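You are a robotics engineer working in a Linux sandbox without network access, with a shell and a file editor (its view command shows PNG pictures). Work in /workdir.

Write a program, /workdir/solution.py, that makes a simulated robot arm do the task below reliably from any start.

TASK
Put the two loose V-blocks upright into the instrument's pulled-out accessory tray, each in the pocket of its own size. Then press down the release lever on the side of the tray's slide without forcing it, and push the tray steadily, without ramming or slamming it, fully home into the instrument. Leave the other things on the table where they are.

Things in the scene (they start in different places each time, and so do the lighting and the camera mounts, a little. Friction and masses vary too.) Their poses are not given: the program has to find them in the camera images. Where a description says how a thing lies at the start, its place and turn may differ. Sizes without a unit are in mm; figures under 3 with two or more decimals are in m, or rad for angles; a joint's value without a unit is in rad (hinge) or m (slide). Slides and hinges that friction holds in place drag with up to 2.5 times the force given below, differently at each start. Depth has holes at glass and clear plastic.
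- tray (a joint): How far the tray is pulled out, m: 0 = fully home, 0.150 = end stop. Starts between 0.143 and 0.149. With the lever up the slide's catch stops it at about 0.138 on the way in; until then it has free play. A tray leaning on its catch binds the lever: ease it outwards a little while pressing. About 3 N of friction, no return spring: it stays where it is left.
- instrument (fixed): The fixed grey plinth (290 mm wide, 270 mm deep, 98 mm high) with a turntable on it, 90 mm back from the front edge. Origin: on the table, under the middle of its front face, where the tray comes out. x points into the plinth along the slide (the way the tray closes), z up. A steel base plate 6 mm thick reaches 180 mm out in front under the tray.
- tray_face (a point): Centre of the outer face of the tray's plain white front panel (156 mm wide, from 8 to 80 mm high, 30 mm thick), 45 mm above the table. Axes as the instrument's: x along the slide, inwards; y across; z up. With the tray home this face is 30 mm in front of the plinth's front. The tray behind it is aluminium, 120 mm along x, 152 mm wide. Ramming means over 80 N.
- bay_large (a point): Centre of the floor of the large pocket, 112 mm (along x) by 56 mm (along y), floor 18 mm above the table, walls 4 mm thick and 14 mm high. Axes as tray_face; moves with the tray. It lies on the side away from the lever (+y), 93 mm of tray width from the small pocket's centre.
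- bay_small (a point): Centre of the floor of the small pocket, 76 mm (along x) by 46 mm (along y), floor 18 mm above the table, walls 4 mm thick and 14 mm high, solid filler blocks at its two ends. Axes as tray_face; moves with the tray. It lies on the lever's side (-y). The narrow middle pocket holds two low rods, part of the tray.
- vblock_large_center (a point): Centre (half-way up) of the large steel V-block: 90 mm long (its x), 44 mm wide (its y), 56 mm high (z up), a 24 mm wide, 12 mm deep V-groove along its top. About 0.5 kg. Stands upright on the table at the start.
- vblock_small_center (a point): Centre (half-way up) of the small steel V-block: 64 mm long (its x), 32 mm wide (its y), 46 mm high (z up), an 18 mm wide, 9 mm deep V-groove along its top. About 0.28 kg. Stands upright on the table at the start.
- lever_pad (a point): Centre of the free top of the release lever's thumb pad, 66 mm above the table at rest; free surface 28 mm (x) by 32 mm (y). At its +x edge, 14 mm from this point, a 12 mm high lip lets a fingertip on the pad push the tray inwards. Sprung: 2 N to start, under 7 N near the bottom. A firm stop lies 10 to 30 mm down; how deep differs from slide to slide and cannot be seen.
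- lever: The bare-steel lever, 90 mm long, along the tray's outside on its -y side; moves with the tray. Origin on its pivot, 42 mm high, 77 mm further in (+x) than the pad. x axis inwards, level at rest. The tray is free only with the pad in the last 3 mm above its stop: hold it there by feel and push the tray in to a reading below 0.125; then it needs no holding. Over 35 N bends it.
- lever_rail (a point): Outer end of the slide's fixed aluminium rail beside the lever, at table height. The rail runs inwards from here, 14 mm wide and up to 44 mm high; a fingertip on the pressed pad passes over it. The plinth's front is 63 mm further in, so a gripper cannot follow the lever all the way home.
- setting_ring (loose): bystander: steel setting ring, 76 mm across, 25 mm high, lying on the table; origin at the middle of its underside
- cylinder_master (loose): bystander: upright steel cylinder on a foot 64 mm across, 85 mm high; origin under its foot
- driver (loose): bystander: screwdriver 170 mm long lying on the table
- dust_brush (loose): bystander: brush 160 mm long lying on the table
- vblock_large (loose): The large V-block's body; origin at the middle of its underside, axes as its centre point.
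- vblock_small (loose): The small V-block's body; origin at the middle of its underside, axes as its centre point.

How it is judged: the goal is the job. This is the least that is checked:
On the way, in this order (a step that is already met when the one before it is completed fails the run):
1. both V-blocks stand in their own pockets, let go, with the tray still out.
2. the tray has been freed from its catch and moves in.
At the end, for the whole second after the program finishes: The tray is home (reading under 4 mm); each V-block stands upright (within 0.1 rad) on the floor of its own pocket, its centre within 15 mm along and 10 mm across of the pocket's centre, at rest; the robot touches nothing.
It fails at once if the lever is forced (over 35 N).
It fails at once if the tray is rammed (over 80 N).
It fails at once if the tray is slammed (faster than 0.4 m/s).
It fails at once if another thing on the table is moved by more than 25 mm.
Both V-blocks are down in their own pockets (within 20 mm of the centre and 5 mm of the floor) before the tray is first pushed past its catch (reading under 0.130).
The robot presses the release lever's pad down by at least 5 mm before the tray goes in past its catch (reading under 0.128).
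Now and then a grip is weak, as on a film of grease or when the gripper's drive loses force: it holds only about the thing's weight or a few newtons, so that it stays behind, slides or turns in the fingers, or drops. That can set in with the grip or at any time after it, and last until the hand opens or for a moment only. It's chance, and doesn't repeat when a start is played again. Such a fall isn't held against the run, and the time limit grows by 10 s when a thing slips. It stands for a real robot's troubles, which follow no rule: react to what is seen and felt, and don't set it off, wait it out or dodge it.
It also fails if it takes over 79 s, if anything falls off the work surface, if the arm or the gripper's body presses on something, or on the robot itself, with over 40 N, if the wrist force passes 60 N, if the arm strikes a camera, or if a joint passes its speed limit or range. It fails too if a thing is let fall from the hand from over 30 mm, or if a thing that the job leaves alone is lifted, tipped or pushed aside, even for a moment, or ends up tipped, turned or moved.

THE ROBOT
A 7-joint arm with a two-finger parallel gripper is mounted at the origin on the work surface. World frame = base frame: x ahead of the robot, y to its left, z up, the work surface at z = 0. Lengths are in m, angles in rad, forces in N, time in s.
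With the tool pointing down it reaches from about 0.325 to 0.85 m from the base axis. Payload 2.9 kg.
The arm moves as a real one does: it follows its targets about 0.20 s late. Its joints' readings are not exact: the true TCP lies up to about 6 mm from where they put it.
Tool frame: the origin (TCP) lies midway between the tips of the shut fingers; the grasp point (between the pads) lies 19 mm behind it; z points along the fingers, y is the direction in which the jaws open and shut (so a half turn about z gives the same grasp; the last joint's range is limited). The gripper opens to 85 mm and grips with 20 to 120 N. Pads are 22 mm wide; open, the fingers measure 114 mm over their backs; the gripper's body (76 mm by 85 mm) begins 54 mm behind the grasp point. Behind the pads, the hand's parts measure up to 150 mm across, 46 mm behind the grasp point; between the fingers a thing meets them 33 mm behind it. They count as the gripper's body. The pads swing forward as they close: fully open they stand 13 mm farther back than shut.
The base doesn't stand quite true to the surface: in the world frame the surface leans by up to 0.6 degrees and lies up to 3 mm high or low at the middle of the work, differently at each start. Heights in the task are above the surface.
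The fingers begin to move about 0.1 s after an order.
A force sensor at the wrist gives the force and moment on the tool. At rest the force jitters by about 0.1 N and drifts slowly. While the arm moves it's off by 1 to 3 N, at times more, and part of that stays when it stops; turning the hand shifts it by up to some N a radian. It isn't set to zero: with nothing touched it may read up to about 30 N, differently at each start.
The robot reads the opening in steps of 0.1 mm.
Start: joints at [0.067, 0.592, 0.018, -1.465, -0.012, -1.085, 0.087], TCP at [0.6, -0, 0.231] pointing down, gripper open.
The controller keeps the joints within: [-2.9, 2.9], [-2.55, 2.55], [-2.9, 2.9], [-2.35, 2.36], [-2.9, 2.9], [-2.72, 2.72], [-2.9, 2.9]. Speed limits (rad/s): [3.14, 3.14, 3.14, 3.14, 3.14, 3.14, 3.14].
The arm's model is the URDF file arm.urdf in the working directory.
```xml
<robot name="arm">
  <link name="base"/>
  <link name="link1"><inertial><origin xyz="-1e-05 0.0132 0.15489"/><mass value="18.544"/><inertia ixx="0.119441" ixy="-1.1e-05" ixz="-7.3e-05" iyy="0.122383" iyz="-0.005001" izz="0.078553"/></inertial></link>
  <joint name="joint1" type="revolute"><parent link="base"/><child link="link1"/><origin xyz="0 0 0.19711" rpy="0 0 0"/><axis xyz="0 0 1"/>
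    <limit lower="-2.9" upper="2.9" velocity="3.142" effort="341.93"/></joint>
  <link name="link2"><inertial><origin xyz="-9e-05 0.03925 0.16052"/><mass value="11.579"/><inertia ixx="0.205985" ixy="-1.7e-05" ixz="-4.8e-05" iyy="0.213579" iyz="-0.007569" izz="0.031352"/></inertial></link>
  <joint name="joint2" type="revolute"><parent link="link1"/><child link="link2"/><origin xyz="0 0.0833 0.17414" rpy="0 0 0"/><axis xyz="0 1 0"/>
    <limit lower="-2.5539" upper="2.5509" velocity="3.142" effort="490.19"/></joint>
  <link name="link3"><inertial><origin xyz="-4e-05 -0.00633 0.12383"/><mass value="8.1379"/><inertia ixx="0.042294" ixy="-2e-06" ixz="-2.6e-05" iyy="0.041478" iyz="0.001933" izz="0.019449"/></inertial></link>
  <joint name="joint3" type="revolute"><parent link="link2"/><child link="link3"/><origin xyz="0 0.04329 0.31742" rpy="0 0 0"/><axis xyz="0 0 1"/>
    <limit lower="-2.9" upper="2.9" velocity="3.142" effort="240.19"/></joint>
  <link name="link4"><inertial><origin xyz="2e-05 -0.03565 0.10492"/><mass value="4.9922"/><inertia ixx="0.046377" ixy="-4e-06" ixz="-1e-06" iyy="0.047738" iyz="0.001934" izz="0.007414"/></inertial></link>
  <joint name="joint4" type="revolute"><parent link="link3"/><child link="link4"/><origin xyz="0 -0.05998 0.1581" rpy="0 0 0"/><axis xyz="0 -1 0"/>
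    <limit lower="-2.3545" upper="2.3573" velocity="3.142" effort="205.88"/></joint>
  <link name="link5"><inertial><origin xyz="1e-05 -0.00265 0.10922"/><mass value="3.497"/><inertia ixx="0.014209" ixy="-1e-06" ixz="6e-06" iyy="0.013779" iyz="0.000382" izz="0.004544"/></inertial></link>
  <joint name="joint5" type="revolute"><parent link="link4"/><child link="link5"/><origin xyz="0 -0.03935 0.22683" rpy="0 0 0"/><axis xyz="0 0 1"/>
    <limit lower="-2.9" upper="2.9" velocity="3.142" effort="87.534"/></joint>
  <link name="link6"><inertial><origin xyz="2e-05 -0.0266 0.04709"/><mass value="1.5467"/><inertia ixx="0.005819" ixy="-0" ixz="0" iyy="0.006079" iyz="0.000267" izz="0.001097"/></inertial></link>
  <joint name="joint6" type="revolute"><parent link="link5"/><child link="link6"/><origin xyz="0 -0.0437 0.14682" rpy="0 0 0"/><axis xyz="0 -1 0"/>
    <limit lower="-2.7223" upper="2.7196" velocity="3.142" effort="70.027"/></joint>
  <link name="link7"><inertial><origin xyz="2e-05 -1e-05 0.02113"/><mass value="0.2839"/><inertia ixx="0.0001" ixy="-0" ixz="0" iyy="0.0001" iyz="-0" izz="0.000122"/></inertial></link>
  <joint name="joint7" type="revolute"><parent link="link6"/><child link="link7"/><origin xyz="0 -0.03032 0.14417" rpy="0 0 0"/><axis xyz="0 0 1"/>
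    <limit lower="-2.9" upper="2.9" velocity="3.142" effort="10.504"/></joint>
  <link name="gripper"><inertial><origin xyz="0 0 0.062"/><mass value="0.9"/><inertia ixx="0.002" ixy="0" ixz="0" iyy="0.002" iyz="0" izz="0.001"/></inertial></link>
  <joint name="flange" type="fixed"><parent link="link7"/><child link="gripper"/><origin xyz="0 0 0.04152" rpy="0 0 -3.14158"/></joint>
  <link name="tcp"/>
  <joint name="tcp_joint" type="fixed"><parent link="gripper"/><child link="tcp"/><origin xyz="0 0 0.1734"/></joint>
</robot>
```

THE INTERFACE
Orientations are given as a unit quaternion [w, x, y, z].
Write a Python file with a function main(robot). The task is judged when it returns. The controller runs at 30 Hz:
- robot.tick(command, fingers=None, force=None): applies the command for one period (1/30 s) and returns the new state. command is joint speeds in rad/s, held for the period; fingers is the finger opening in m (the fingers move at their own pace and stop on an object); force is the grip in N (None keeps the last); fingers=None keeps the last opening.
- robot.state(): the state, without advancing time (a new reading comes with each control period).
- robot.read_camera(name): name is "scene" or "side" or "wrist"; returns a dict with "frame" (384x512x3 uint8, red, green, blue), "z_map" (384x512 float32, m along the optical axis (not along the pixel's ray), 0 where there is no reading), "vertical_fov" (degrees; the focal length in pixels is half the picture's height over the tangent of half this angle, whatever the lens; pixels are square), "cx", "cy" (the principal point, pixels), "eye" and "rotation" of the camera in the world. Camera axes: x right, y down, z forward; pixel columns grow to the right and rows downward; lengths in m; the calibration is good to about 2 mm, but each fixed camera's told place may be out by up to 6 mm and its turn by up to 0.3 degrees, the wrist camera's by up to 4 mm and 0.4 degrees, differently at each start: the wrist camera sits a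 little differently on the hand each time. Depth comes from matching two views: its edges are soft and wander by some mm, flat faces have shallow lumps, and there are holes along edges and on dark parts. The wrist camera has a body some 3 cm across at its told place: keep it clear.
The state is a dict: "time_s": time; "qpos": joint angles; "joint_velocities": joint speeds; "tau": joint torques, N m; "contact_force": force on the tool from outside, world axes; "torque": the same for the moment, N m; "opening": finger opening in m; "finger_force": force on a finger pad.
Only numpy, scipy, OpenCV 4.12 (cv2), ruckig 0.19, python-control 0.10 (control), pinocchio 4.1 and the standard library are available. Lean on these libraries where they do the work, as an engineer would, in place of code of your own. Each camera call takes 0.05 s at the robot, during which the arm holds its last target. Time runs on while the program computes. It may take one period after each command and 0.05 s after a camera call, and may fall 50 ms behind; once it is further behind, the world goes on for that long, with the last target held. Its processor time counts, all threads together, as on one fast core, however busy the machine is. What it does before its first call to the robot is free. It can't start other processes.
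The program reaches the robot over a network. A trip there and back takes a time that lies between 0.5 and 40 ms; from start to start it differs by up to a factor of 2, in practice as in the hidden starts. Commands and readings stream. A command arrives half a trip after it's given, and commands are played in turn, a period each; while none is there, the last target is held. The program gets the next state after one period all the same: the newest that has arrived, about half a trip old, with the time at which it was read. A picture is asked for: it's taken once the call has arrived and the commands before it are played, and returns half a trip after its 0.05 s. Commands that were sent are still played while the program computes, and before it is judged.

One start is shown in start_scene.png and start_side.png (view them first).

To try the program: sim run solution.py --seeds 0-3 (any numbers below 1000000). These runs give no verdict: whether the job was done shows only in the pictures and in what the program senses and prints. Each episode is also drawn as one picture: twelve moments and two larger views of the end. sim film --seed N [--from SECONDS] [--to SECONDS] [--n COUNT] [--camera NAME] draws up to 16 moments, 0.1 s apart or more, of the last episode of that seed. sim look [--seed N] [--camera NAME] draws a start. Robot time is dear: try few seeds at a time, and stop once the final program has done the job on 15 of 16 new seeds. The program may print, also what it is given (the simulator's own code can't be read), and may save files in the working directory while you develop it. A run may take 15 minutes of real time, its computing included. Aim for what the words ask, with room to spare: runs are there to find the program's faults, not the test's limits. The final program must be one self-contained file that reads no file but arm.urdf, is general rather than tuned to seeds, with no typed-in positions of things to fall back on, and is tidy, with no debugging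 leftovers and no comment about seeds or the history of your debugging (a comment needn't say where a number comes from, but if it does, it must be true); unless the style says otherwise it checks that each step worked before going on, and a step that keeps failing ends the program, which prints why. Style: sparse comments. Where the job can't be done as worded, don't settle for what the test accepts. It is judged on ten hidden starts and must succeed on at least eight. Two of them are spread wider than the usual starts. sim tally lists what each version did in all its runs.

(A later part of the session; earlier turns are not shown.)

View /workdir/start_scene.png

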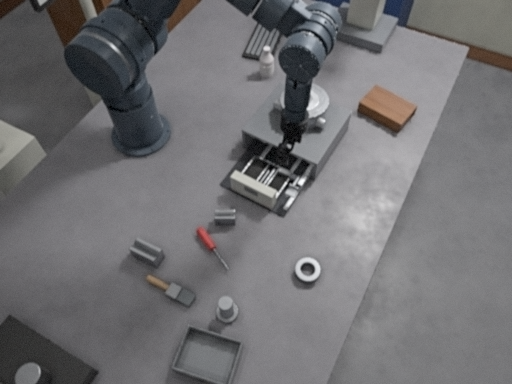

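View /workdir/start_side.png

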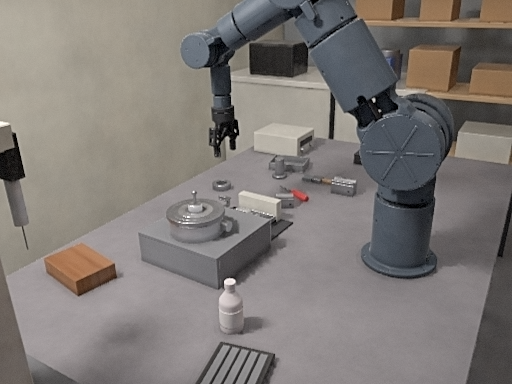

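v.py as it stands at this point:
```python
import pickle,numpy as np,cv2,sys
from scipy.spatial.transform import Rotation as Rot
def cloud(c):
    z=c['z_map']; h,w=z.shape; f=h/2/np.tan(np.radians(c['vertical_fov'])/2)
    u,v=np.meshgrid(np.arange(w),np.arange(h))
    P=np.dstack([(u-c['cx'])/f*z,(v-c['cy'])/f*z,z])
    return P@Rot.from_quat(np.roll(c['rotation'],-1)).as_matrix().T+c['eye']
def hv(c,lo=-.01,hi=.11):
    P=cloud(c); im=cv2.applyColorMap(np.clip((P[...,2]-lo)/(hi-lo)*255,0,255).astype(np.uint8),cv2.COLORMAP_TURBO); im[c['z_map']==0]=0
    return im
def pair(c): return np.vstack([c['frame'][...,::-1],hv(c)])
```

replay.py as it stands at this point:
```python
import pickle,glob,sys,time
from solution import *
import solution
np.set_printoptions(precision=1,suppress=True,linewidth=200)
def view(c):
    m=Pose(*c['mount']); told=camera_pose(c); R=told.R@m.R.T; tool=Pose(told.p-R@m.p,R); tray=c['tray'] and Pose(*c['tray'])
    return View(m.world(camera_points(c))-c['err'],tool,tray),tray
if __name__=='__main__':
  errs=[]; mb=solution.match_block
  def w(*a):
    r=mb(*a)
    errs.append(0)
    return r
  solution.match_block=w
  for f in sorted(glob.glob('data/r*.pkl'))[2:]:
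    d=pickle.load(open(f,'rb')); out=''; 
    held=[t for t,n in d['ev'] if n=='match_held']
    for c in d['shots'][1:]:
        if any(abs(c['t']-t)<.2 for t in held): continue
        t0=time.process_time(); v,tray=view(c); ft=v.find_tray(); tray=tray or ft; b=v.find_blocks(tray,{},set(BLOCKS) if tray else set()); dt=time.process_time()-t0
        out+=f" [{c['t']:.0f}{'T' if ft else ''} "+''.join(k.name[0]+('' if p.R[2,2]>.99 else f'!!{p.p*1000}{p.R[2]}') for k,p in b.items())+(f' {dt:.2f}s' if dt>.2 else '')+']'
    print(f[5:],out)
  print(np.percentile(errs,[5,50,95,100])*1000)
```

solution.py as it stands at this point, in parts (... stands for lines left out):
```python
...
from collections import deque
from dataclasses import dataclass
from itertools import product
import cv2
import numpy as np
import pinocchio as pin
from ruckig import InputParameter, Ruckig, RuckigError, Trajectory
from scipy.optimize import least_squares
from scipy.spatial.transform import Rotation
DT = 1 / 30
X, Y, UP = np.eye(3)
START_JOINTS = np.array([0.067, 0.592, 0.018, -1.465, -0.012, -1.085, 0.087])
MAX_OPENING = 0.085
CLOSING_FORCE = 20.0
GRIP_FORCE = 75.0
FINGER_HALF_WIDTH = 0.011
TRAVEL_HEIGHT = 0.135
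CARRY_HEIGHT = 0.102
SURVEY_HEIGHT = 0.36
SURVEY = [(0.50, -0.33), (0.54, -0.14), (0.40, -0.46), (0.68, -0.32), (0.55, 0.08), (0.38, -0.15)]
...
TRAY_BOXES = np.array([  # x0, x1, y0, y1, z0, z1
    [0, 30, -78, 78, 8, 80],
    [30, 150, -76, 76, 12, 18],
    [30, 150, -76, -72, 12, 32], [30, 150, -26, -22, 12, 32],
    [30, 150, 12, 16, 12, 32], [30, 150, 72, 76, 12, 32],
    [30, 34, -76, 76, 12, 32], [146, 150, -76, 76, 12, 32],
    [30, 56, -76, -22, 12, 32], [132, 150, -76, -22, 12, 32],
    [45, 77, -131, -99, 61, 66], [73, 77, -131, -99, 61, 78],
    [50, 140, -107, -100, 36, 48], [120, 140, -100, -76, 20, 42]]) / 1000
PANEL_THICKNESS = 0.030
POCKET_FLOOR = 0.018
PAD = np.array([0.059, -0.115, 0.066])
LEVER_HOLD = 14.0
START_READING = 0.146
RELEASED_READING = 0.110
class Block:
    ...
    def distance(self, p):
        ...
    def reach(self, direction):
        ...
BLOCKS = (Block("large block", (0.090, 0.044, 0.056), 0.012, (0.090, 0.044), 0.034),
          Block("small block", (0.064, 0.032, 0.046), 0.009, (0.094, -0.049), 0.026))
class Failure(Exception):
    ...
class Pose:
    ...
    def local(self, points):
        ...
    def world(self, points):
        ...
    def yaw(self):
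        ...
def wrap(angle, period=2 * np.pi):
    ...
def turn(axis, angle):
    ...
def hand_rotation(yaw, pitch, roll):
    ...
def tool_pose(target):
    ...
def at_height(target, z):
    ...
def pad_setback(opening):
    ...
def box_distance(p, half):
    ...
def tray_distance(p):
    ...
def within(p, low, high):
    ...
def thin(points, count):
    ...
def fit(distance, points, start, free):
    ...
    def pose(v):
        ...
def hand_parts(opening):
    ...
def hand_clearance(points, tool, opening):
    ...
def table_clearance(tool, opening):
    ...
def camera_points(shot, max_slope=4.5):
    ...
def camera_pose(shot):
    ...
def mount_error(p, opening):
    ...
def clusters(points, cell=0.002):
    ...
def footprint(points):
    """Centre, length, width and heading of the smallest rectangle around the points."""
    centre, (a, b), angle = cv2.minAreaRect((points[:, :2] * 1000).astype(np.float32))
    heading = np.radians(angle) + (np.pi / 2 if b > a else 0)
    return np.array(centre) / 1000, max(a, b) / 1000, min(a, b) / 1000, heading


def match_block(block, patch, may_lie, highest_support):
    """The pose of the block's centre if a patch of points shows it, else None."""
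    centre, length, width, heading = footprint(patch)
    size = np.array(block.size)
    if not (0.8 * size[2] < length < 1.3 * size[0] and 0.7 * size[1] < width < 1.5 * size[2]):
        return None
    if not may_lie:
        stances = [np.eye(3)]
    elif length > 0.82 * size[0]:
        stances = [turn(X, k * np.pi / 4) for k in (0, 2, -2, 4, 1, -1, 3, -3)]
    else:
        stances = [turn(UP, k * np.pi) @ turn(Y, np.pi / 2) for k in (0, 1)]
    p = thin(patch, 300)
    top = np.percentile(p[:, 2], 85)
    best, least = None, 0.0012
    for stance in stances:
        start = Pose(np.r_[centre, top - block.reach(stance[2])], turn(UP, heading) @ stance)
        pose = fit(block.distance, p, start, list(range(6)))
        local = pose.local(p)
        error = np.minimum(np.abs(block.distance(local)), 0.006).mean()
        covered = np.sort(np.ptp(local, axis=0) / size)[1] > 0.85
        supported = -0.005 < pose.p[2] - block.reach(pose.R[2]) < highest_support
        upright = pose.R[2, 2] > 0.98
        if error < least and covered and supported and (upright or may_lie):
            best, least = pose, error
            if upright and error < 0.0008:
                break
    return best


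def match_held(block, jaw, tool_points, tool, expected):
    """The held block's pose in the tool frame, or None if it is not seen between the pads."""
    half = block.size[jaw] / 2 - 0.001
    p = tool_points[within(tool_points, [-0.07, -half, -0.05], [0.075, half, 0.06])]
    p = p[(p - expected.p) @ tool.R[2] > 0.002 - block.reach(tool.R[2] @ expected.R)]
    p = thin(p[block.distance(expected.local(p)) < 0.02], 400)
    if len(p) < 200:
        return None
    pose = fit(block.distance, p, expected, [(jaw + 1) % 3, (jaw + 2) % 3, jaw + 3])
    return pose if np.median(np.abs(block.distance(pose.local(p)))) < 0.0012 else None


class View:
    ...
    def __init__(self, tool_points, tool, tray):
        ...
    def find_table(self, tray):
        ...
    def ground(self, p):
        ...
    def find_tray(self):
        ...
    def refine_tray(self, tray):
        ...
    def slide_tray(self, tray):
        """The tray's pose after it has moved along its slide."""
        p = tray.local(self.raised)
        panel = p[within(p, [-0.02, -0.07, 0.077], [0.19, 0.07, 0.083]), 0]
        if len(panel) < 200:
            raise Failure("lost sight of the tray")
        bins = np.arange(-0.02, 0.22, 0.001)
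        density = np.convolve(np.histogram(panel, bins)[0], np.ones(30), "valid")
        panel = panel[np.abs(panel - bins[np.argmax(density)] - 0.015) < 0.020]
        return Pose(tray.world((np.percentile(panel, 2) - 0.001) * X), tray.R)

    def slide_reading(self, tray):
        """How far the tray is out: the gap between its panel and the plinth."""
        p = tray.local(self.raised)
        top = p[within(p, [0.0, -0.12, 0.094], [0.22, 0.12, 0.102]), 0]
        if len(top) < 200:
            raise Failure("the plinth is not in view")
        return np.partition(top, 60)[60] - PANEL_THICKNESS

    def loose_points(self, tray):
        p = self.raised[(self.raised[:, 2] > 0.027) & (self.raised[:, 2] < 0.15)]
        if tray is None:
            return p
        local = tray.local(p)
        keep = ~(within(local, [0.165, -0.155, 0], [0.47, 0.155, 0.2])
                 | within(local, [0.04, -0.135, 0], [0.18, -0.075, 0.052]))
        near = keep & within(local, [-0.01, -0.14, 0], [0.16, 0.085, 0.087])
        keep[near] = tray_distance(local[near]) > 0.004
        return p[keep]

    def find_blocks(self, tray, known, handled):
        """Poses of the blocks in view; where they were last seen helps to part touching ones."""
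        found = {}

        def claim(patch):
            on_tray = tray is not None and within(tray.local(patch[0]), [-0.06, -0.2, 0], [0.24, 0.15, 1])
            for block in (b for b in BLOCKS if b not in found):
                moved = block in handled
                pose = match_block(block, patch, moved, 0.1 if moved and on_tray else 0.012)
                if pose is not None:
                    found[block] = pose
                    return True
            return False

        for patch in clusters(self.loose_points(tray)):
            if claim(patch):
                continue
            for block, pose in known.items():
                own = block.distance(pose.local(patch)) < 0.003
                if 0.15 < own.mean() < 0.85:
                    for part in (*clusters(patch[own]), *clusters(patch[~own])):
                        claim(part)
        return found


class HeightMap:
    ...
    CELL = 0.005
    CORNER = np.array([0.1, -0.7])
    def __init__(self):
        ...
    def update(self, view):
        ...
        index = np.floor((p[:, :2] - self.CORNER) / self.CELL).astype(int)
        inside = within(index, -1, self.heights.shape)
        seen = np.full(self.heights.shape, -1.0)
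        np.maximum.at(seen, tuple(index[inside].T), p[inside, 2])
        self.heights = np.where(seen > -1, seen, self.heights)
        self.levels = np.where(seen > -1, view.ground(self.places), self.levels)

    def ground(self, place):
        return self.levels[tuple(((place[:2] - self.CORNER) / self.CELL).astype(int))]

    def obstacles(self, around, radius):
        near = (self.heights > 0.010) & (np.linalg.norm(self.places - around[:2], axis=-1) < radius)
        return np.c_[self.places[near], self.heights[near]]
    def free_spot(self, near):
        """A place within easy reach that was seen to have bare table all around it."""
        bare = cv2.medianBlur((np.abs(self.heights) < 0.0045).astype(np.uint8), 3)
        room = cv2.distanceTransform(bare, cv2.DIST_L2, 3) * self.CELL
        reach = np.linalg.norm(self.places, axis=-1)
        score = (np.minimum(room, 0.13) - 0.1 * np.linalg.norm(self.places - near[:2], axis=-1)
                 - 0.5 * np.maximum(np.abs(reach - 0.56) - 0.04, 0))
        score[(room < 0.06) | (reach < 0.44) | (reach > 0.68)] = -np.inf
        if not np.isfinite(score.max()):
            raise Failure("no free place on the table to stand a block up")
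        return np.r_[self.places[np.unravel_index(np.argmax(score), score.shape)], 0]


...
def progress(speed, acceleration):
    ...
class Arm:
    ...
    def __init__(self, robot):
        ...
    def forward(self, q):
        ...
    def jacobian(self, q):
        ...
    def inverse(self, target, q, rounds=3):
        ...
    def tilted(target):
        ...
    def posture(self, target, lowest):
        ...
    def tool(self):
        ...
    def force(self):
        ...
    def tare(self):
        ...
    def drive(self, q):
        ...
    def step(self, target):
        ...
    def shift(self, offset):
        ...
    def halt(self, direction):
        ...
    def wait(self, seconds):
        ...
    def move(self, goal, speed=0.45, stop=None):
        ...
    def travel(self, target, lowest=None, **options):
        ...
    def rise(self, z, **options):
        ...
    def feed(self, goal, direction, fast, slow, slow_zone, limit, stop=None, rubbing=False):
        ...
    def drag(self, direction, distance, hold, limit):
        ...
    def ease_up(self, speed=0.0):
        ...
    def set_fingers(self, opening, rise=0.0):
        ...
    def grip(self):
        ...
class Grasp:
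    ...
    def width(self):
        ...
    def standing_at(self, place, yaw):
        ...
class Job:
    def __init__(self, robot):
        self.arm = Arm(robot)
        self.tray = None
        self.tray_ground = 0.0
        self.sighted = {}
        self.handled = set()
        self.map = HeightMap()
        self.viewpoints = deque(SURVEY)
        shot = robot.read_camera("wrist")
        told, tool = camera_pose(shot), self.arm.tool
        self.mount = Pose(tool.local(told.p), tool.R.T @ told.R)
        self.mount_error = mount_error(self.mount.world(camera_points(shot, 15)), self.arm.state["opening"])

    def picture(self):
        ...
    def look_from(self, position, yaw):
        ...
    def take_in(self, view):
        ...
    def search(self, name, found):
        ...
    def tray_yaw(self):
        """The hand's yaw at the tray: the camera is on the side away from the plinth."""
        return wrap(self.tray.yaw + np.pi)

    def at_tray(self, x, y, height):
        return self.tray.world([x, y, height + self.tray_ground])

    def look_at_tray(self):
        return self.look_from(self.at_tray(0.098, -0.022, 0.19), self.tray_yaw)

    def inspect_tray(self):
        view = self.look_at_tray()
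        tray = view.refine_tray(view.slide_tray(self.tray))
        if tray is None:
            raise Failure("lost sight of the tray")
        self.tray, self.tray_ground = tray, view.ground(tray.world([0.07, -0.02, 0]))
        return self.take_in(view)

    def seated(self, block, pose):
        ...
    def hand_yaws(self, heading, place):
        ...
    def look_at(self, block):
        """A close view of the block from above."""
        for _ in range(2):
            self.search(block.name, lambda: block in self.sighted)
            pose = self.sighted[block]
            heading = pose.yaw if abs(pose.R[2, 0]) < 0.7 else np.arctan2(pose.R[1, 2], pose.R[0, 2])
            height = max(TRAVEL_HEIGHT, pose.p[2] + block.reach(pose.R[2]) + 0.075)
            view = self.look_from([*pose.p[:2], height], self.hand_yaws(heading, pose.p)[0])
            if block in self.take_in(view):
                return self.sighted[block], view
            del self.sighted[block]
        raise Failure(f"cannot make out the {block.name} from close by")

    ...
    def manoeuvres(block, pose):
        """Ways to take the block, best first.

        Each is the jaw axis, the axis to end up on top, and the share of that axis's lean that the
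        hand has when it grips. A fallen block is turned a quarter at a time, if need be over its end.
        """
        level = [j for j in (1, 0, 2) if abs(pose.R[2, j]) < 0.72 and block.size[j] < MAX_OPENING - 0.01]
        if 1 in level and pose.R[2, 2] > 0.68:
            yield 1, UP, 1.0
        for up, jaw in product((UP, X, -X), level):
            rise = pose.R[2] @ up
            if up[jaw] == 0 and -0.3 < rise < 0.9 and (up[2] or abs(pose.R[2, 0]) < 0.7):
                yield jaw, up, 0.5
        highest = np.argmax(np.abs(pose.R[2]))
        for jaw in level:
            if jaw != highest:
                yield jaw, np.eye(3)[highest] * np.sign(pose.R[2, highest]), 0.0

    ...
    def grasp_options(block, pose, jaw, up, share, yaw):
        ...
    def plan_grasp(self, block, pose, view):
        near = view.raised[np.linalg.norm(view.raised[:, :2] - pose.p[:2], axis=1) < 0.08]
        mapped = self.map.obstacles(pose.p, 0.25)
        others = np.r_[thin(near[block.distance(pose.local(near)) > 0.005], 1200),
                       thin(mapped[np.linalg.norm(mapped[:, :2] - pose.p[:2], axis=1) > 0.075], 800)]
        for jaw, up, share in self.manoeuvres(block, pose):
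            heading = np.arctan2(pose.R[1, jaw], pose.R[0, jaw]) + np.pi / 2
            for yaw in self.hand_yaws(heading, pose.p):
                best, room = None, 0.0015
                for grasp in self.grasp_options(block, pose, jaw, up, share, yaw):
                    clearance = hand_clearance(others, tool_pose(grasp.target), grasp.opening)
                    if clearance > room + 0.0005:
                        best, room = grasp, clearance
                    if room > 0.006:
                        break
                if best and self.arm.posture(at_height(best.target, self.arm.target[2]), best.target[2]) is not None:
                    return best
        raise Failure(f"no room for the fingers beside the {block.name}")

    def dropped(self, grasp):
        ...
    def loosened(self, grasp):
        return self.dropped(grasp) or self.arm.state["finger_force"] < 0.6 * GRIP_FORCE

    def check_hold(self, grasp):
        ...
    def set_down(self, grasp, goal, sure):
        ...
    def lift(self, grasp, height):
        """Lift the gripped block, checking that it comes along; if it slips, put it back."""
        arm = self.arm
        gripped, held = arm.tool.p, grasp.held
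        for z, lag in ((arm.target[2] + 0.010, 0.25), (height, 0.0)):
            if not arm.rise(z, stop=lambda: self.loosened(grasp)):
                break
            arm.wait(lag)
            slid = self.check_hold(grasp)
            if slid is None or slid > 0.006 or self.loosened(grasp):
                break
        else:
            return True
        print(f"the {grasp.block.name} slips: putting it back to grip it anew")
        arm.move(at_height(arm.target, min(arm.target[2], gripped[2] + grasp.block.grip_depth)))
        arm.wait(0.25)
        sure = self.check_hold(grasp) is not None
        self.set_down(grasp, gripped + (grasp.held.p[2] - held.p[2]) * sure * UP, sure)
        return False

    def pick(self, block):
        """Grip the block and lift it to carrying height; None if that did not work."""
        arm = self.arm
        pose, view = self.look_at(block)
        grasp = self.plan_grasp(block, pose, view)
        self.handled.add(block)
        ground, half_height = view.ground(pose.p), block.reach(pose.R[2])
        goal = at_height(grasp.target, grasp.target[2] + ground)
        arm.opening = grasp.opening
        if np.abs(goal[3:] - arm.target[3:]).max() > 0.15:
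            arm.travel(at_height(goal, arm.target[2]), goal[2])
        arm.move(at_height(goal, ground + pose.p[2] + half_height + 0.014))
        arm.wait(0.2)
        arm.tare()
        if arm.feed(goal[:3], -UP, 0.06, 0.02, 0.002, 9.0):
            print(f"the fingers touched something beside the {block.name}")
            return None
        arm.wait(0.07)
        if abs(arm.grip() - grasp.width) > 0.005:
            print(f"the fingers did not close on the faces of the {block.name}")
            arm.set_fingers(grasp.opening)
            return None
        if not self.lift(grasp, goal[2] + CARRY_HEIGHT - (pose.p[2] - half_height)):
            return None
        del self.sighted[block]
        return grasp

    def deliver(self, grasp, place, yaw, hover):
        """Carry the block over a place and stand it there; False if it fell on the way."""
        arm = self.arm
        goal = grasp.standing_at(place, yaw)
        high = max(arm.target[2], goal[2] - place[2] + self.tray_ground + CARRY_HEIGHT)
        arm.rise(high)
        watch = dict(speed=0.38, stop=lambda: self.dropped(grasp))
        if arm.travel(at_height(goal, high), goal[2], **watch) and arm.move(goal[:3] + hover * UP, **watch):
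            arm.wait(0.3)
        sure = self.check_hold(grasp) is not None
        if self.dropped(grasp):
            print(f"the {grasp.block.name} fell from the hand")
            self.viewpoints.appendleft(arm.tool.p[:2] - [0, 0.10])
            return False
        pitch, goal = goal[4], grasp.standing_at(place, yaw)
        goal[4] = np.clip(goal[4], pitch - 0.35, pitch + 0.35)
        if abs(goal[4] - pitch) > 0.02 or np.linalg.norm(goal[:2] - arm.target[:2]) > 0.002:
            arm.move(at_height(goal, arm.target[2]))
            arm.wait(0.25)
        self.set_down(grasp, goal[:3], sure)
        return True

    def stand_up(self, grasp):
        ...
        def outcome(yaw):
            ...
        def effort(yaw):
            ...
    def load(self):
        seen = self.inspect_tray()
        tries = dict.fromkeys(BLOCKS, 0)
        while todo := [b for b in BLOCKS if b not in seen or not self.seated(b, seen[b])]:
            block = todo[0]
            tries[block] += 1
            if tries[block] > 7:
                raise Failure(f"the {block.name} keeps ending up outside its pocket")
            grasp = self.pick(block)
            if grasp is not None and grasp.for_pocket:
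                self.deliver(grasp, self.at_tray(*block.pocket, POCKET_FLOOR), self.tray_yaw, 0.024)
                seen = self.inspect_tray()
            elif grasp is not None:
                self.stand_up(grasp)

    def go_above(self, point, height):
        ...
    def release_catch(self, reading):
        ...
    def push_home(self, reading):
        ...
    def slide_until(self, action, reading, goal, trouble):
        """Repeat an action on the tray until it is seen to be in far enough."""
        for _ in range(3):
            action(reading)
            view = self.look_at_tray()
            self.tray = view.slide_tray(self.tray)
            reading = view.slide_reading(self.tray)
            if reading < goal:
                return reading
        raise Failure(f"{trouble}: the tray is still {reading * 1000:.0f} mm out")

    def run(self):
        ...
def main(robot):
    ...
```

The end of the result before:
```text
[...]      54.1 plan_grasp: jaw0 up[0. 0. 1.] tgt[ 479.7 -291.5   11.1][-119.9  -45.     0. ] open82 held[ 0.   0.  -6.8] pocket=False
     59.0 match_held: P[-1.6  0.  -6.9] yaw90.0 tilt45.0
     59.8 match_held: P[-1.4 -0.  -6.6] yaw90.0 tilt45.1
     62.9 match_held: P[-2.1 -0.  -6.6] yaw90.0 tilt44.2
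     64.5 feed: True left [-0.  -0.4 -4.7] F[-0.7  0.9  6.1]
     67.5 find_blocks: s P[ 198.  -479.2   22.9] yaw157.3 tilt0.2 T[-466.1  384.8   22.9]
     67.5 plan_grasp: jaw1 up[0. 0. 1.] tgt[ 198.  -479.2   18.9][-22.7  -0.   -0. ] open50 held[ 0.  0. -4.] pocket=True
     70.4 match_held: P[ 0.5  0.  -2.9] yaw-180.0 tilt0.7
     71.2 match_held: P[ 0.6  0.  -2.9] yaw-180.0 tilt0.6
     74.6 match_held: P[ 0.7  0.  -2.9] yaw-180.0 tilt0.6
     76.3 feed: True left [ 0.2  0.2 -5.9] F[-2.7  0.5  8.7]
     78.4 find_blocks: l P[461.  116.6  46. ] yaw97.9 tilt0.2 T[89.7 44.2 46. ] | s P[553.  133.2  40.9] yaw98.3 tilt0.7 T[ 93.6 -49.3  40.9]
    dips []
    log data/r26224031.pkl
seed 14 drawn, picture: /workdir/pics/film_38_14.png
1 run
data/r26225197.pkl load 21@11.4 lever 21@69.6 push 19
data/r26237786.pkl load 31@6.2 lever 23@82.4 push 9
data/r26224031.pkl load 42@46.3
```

```bash
cd /workdir; cat > dbg4.py <<'E'
from replay import *
from v import pair
d=pickle.load(open('data/r26224031.pkl','rb')); S=d['shots']; T=np.array([c['t'] for c in S])
at=lambda t:S[np.argmin(abs(T-t))]
cv2.imwrite('m.png',np.hstack([pair(at(t)) for t in (26.1,27.1,34.2,38.3)]))
for t in (26.1,27.1):
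    v,tray=view(at(t))
    for p in clusters(v.loose_points(tray)): print(t,len(p),[np.round(x*1000) for x in footprint(p)], match_block(BLOCKS[1],p,True,.1))
for f in sorted(glob.glob('data/r*.pkl')):
    L=pickle.load(open(f,'rb'))['log']
    if len(L)<10: continue
    for i in range(3,len(L)-20):
        if L[i-1,13]>60 and 5<L[i,13]<=60 and abs(L[i+2,12]-L[i-1,12])<.003:
            print(f,round(L[i,0],1),np.round(L[i:i+45:2,13]).astype(int))
E
python3 dbg4.py
```

View /workdir/m.png

```text
26.1 2081 [array([463., 113.]), np.float64(97.0), np.float64(43.0), np.float64(1703.0)] None
26.1 2007 [array([525.,   6.]), np.float64(66.0), np.float64(51.0), np.float64(133.0)] None
27.1 1454 [array([466., 110.]), np.float64(94.0), np.float64(36.0), np.float64(1695.0)] None
27.1 1904 [array([526.,   6.]), np.float64(64.0), np.float64(51.0), np.float64(124.0)] None
data/r24821524.pkl 11.2 [51 88 88 88 88 88 88 88 88 88 88 88 88 88 88 88 88 90 93 92  0  0  0]
data/r24829729.pkl 19.9 [37 60 86 86 86 86 86 86 86 86 86 86 86 86 86 86 86 86 86 86 86 86 86]
data/r25027222.pkl 24.2 [58 27 25 23 86 86 86 86 86 86 86 86 86 86 86 88 91  0  0  0  0  0  0]
data/r25476197.pkl 18.8 [46 39 38 34 83 83 83 83 83 83 83 83 83 83 85 89 89  0  0  0  0  0  0]
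data/r25640354.pkl 19.7 [58 27 81 81 81 81 81 81 81 81 81 81 81 81 81 81 81 81 81 81 81 81 81]
data/r26047909.pkl 5.9 [44 38 38 38 38 38 38 38 38 38 38 38 38 38 38 38 38 38 38 38  0  0  0]
data/r26224031.pkl 60.3 [59 58 57 57 57 57 57 57 57 57 57 57 57 57 57 57 57 57 57 57 57 57 57]
data/r26237786.pkl 6.6 [49 40 83 83 83 83 83 83 83 83 83 83 83 83 83 83 83 83 83 83 83 83 83]
data/r26237786.pkl 21.7 [33 26 25 25 25 25 25 25 25 24 24 24 24 24 24 24 24 24 24  0  0  0  0]
```

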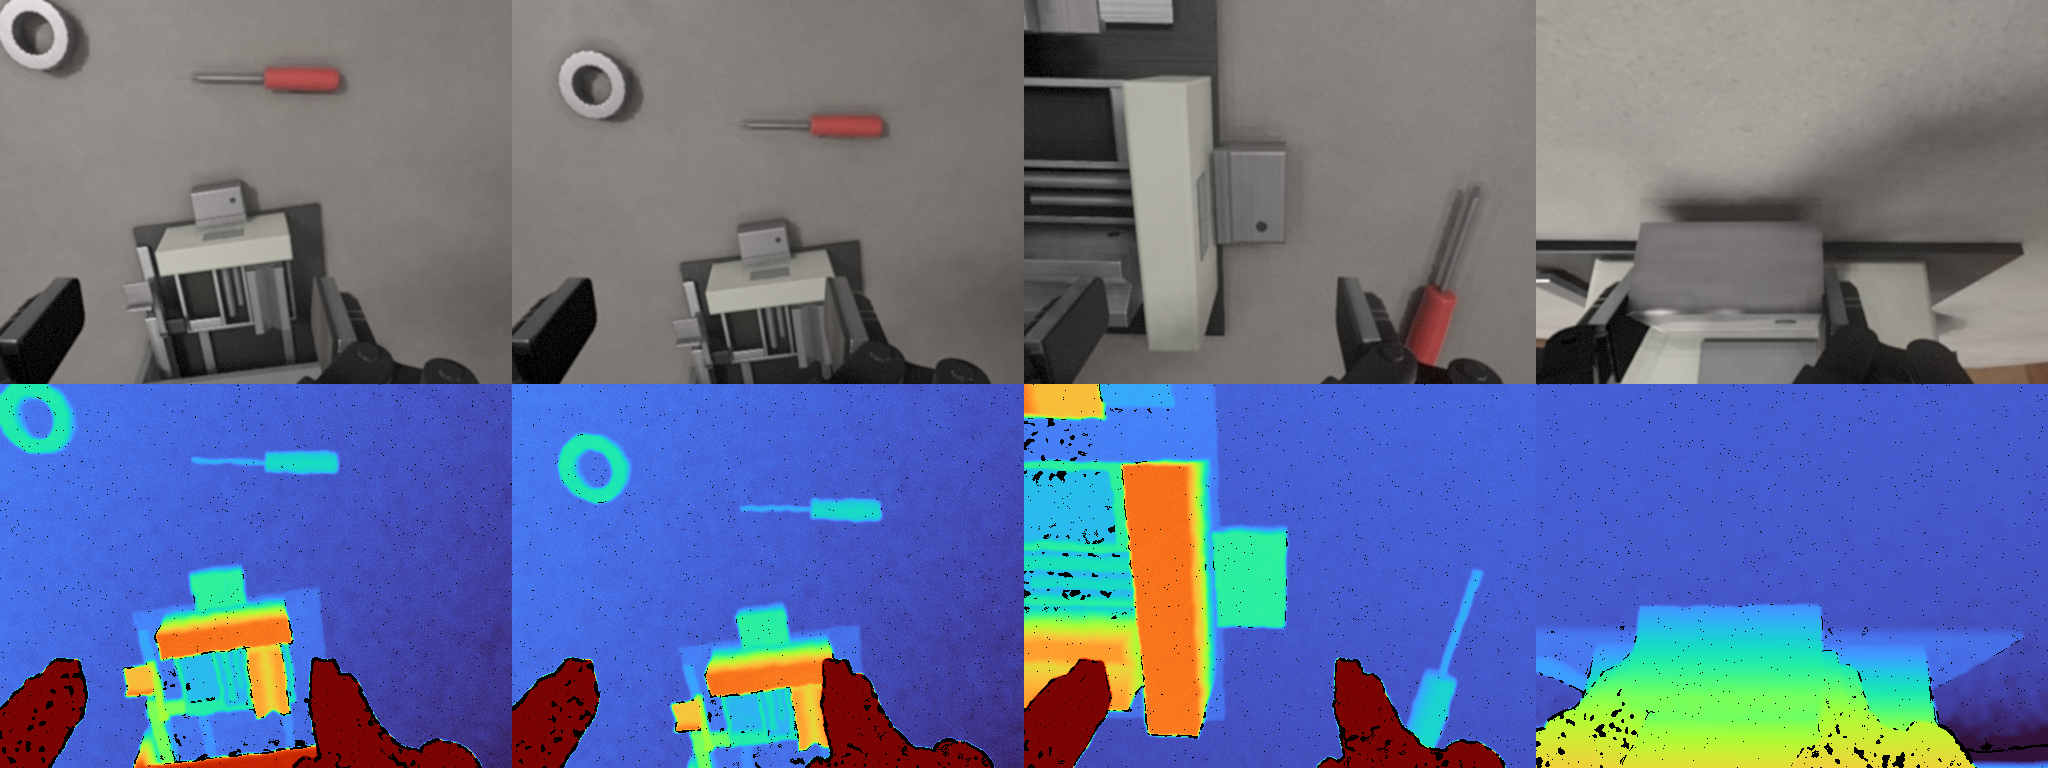

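```bash
cd /workdir; python3 - <<'E'
s=open('solution.py').read()
def rep(a,b,n=1):
    global s
    assert s.count(a)>=1,a
    s=s.replace(a,b)
def between(a,b,new):
    global s
    i=s.index(a); j=s.index(b,i); s=s[:i]+new+s[j:]
# perception of fallen blocks
rep("def match_block(block, patch, may_lie, highest_support):","def match_block(block, patch, low, may_lie, highest_support):")
rep('''    p = thin(patch, 300)
    top = np.percentile(p[:, 2], 85)
    best, least = None, 0.0012
''','''    top = np.percentile(patch[:, 2], 85)
    if may_lie:
        # Only its lower flanks tell on which side a lying block has its groove.
        outline = np.array([length / 2 + 0.002, width / 2 + 0.002, 1])
        patch = np.r_[patch, low[within(Pose(np.r_[centre, 0], turn(UP, heading)).local(low), -outline, outline)]]
    p = thin(patch, 400)
    best, least = None, np.inf
''')
rep('''        error = np.minimum(np.abs(block.distance(local)), 0.006).mean()
        covered = np.sort(np.ptp(local, axis=0) / size)[1] > 0.85
''','''        misses = np.abs(block.distance(local))
        error = np.minimum(misses, 0.006).mean()
        covered = np.sort(np.ptp(local, axis=0) / size)[1] > 0.85 and np.mean(misses < 0.002) > 0.85
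''')
between("    def loose_points","    def find_blocks",'''    def loose_points(self, tray):
        """The raised points that are not part of the instrument."""
        p = self.raised[self.raised[:, 2] < 0.15]
        if tray is None:
            return p
        local = tray.local(p)
        plinth = within(local, [0.165, -0.155, 0], [0.47, 0.155, 1])
        rail = within(local, [0.04, -0.135, 0], [0.18, -0.075, 0.052])
        body = within(local, [0.0, -0.08, 0], [0.18, 0.08, 0.027])
        keep = ~(plinth | rail | body)
        near = keep & within(local, [-0.01, -0.14, 0], [0.16, 0.085, 0.087])
        keep[near] = tray_distance(local[near]) > 0.0055
        return p[keep]

''')
rep("        found = {}\n\n        def claim","        found = {}\n        loose = self.loose_points(tray)\n        tall = loose[:, 2] > 0.027\n\n        def claim")
rep("match_block(block, patch, moved,","match_block(block, patch, loose[~tall], moved,")
rep("clusters(self.loose_points(tray))","clusters(loose[tall])")
rep("return pose if np.median(np.abs(block.distance(pose.local(p)))) < 0.0012 else None","return pose if np.mean(np.abs(block.distance(pose.local(p))) < 0.0012) > 0.4 else None")
between("            heading = pose.yaw if","            if block in self.take_in",'''            fallen = abs(pose.R[2, 2]) < 0.7
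            heading = np.arctan2(pose.R[1, 2], pose.R[0, 2]) if fallen else pose.yaw
            yaw = self.hand_yaws(heading, pose.p)[0]
            # A fallen block is seen more from the side, facing its groove or its base.
            place = pose.p + turn(UP, yaw) @ X * 0.05 * fallen
            height = max(TRAVEL_HEIGHT, pose.p[2] + block.reach(pose.R[2]) + 0.075)
            view = self.look_from([*place[:2], height], yaw)
''')
rep('''            yield 1, UP, 1.0
        for up, jaw in product((UP, X, -X), level):
            rise = pose.R[2] @ up
            if up[jaw] == 0 and -0.3 < rise < 0.9 and (up[2] or abs(pose.R[2, 0]) < 0.7):
                yield jaw, up, 0.5
''','''            yield 1, UP, 1.0
        else:
            for up, jaw in product((UP, X, -X), level):
                if up[jaw] == 0 and pose.R[2] @ up > -0.3 and (up[2] or abs(pose.R[2, 0]) < 0.7):
                    yield jaw, up, 0.5
''')
rep('''        raise Failure(f"no room for the fingers beside the {block.name}")
''','''        return None
''')
rep('''        self.handled.add(block)
''','''        if grasp is None:
            print(f"no room for the fingers beside the {block.name}")
            self.order.sort(key=lambda b: b == block)
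            return None
        self.handled.add(block)
''')
rep("        self.handled = set()\n","        self.handled = set()\n        self.order = list(BLOCKS)\n")
rep("todo := [b for b in BLOCKS if","todo := [b for b in self.order if")
rep('f"the {block.name} keeps ending up outside its pocket"','f"cannot get the {block.name} into its pocket"')
rep("        del self.sighted[block]\n        return grasp","        del self.sighted[block]\n        self.map.clear(block, pose)\n        return grasp")
rep("    def ground(self, place):",'''    def clear(self, block, pose):
        """Forget a block that has been lifted off the bare table."""
        if pose.p[2] - block.reach(pose.R[2]) < 0.003:
            level = np.dstack([self.places, np.full_like(self.heights, pose.p[2])])
            self.heights[box_distance(pose.local(level), np.array(block.size) / 2) < 0.008] = 0.0

    def ground(self, place):''')
rep("- 0.1 * np.linalg.norm(self.places - near","- 0.2 * np.linalg.norm(self.places - near")
rep("< 0.6 * GRIP_FORCE","< 0.85 * GRIP_FORCE")
between("        watch = dict(speed","        sure = self.check_hold(grasp) is not None\n        if self.dropped",'''        watch = dict(speed=0.36, stop=lambda: self.dropped(grasp))
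        if arm.travel(at_height(goal, high), goal[2], **watch):
            self.check_hold(grasp)
            if arm.move(at_height(goal, grasp.standing_at(place, yaw)[2] + hover), **watch):
                arm.wait(0.3)
''')
rep('''    def look_at_tray(self):
        return self.look_from(self.at_tray(0.098, -0.022, 0.19), self.tray_yaw)
''','''    def look_at_tray(self, reading=START_READING):
        """A view of the tray and the plinth's edge, from well short of the turntable."""
        return self.look_from(self.at_tray(min(0.098, reading - 0.010), -0.022, 0.19), self.tray_yaw)
''')
rep("            view = self.look_at_tray()\n            self.tray = view.slide","            view = self.look_at_tray(reading)\n            self.tray = view.slide")
rep("panel = p[within(p, [-0.02, -0.07, 0.077], [0.19,","panel = p[within(p, [-0.02, -0.07, 0.077], [0.19,")
open('solution.py','w').write(s)
r=open('replay.py').read().replace("[2:]:","[18:]:").replace("f'!!{p.p*1000}{p.R[2]}'","f'!{np.round(p.R[:,2],1)}'"); open('replay.py','w').write(r)
E
OMP_NUM_THREADS=1 python3 replay.py; python3 - <<'E'
from replay import *
d=pickle.load(open('data/r25353941.pkl','rb'))
for c in d['shots'][1:]:
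    v,t=view(c); print(round(c['t'],1),np.sort(v.points[:,2])[-20]*1000,end='; ')
for f in sorted(glob.glob('data/r26*.pkl')):
    L=pickle.load(open(f,'rb'))['log']; m=(L[:,13]>66)&(L[:,12]>.02); print(np.percentile(L[m,13],[2,50,98]))
E
```

```text
r25353563.pkl  [0 l] [2 sl] [3T l] [5T ] [6 l] [16T l] [17 s] [27T ls] [38T l] [47T ]
r25353941.pkl  [0 l] [2 sl] [3T l] [5T ] [6 l] [16T l] [18 s] [27T ls] [37T l] [46T ]
r25354260.pkl  [0T s] [2T ] [4 ls] [5 ls] [15T l] [17 sl] [26T ls] [39T l] [47T ]
r25359822.pkl  [0T l] [2T ] [4 l] [14T l] [16T s] [18 s] [27T ls] [40T l] [49T ]
r25476197.pkl  [0T ] [2T ] [4 ls] [5 l] [12T ] [13T ] [15T ls] [16 l] [21 l] [31T l] [33 s] [43T ls] [53T l] [62T ]
r25538317.pkl  [0T ] [2T ] [4 ls] [5 l] [16T l] [17 s] [24T l] [25T l] [27T ls] [28 s] [38T ls] [49T l] [58T ]
r25640354.pkl  [0T l] [2T ] [3 l] [13T l] [15 s] [17 s] [24T ls![ 0.5 -0.   0.9]] [25T ls![ 0.5 -0.   0.9] 0.21s] [31T ls![0.8 0.1 0.6]] [42T s![-0.7  0.7 -0. ]] [43 s![-0.7  0.7 -0. ]] [56 s![ 0.7 -0.7  0. ]] [68 s![ 0.7 -0.7 -0. ]] [80 s![ 0.7 -0.7  0. ]]
r26044858.pkl  [0 s] [2T ls] [4T ] [5 l] [13T l![0.1 0.6 0.8]] [14T l![0.1 0.6 0.8]] [25T l] [27 s] [36T ls] [47T l] [56T ]
r26047909.pkl  [0T l] [2T ] [3 l] [9 l] [19T l] [21 s] [22 s] [30T l] [31T ls![-0.5  0.8 -0. ]] [33 ls![-0.5  0.8  0. ]] [44 s![-0.1 -1.   0. ]]
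r26071012.pkl  [0T l] [2T ] [4 l] [11T l![-0.1  1.  -0. ]] [13 l![-0.1  1.  -0. ]] [25 l![ 1.  -0.2 -0. ]] [39 l![ 0.5 -0.8 -0. ]] [49 sl![-0.3 -0.9  0. ]] [59 sl![-0.3 -0.9 -0. ]] [71 l]
r26224031.pkl  [0T ] [2T ] [4 sl] [6 l] [16T l] [18 s] [24T l] [26 ls![-0.1  1.  -0. ]] [27 s![-0.1  1.  -0. ]] [29 ] [30 ] [32T ls![-0.2  1.   0. ]] [34T s![-0.1  1.  -0. ] 0.22s] [42 s![-0.2  1.   0.1]] [54 s![-0.5 -0.9 -0. ]] [68 s] [78T ls]
r26225197.pkl  [0T l] [2T ] [3 l] [13T l] [15 s] [17 s] [24T ls![ 0.3 -1.  -0. ]] [25T ls![-0.3  1.   0. ] 0.23s] [39 s![-0.6  0.8 -0. ]] [52 s] [62T ls] [72T l]
r26237786.pkl  [0T l] [2T ] [4 l] [10 l] [17T l![ 0.3 -0.3 -0.9]] [18 l![ 0.3 -0.3 -0.9]] [25 l![ 0.3 -0.3 -0.9]] [36 l![-0.2 -1.  -0. ]] [52 sl] [62T l] [63 s] [74T ls] [86T l]
[0. 0. 0. 0.]
0.0 99.67218505854937; 1.9 86.95169763431873; 3.2 99.65571116807556; 4.8 99.60629672361318; 6.3 81.05555109864079; 9.2 64.70347760432789; 9.9 147.08797520681955; 12.1 105.68404729927664; 16.0 99.66823116721147; 17.7 47.50252486502553; 20.4 22.479816942696687; 21.2 102.27223671479405; 23.4 82.22764599136379; 27.2 99.65133253157599; 36.9 99.65784993325867; 45.5 99.8487975966329; [74.3 76.4 77.6]
[74.3 76.5 82.8]
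[76.2 76.7 79.7]
[74.3 77.8 82.2]
[74.2 74.4 79.5]
[74.3 76.6 83.1]
```

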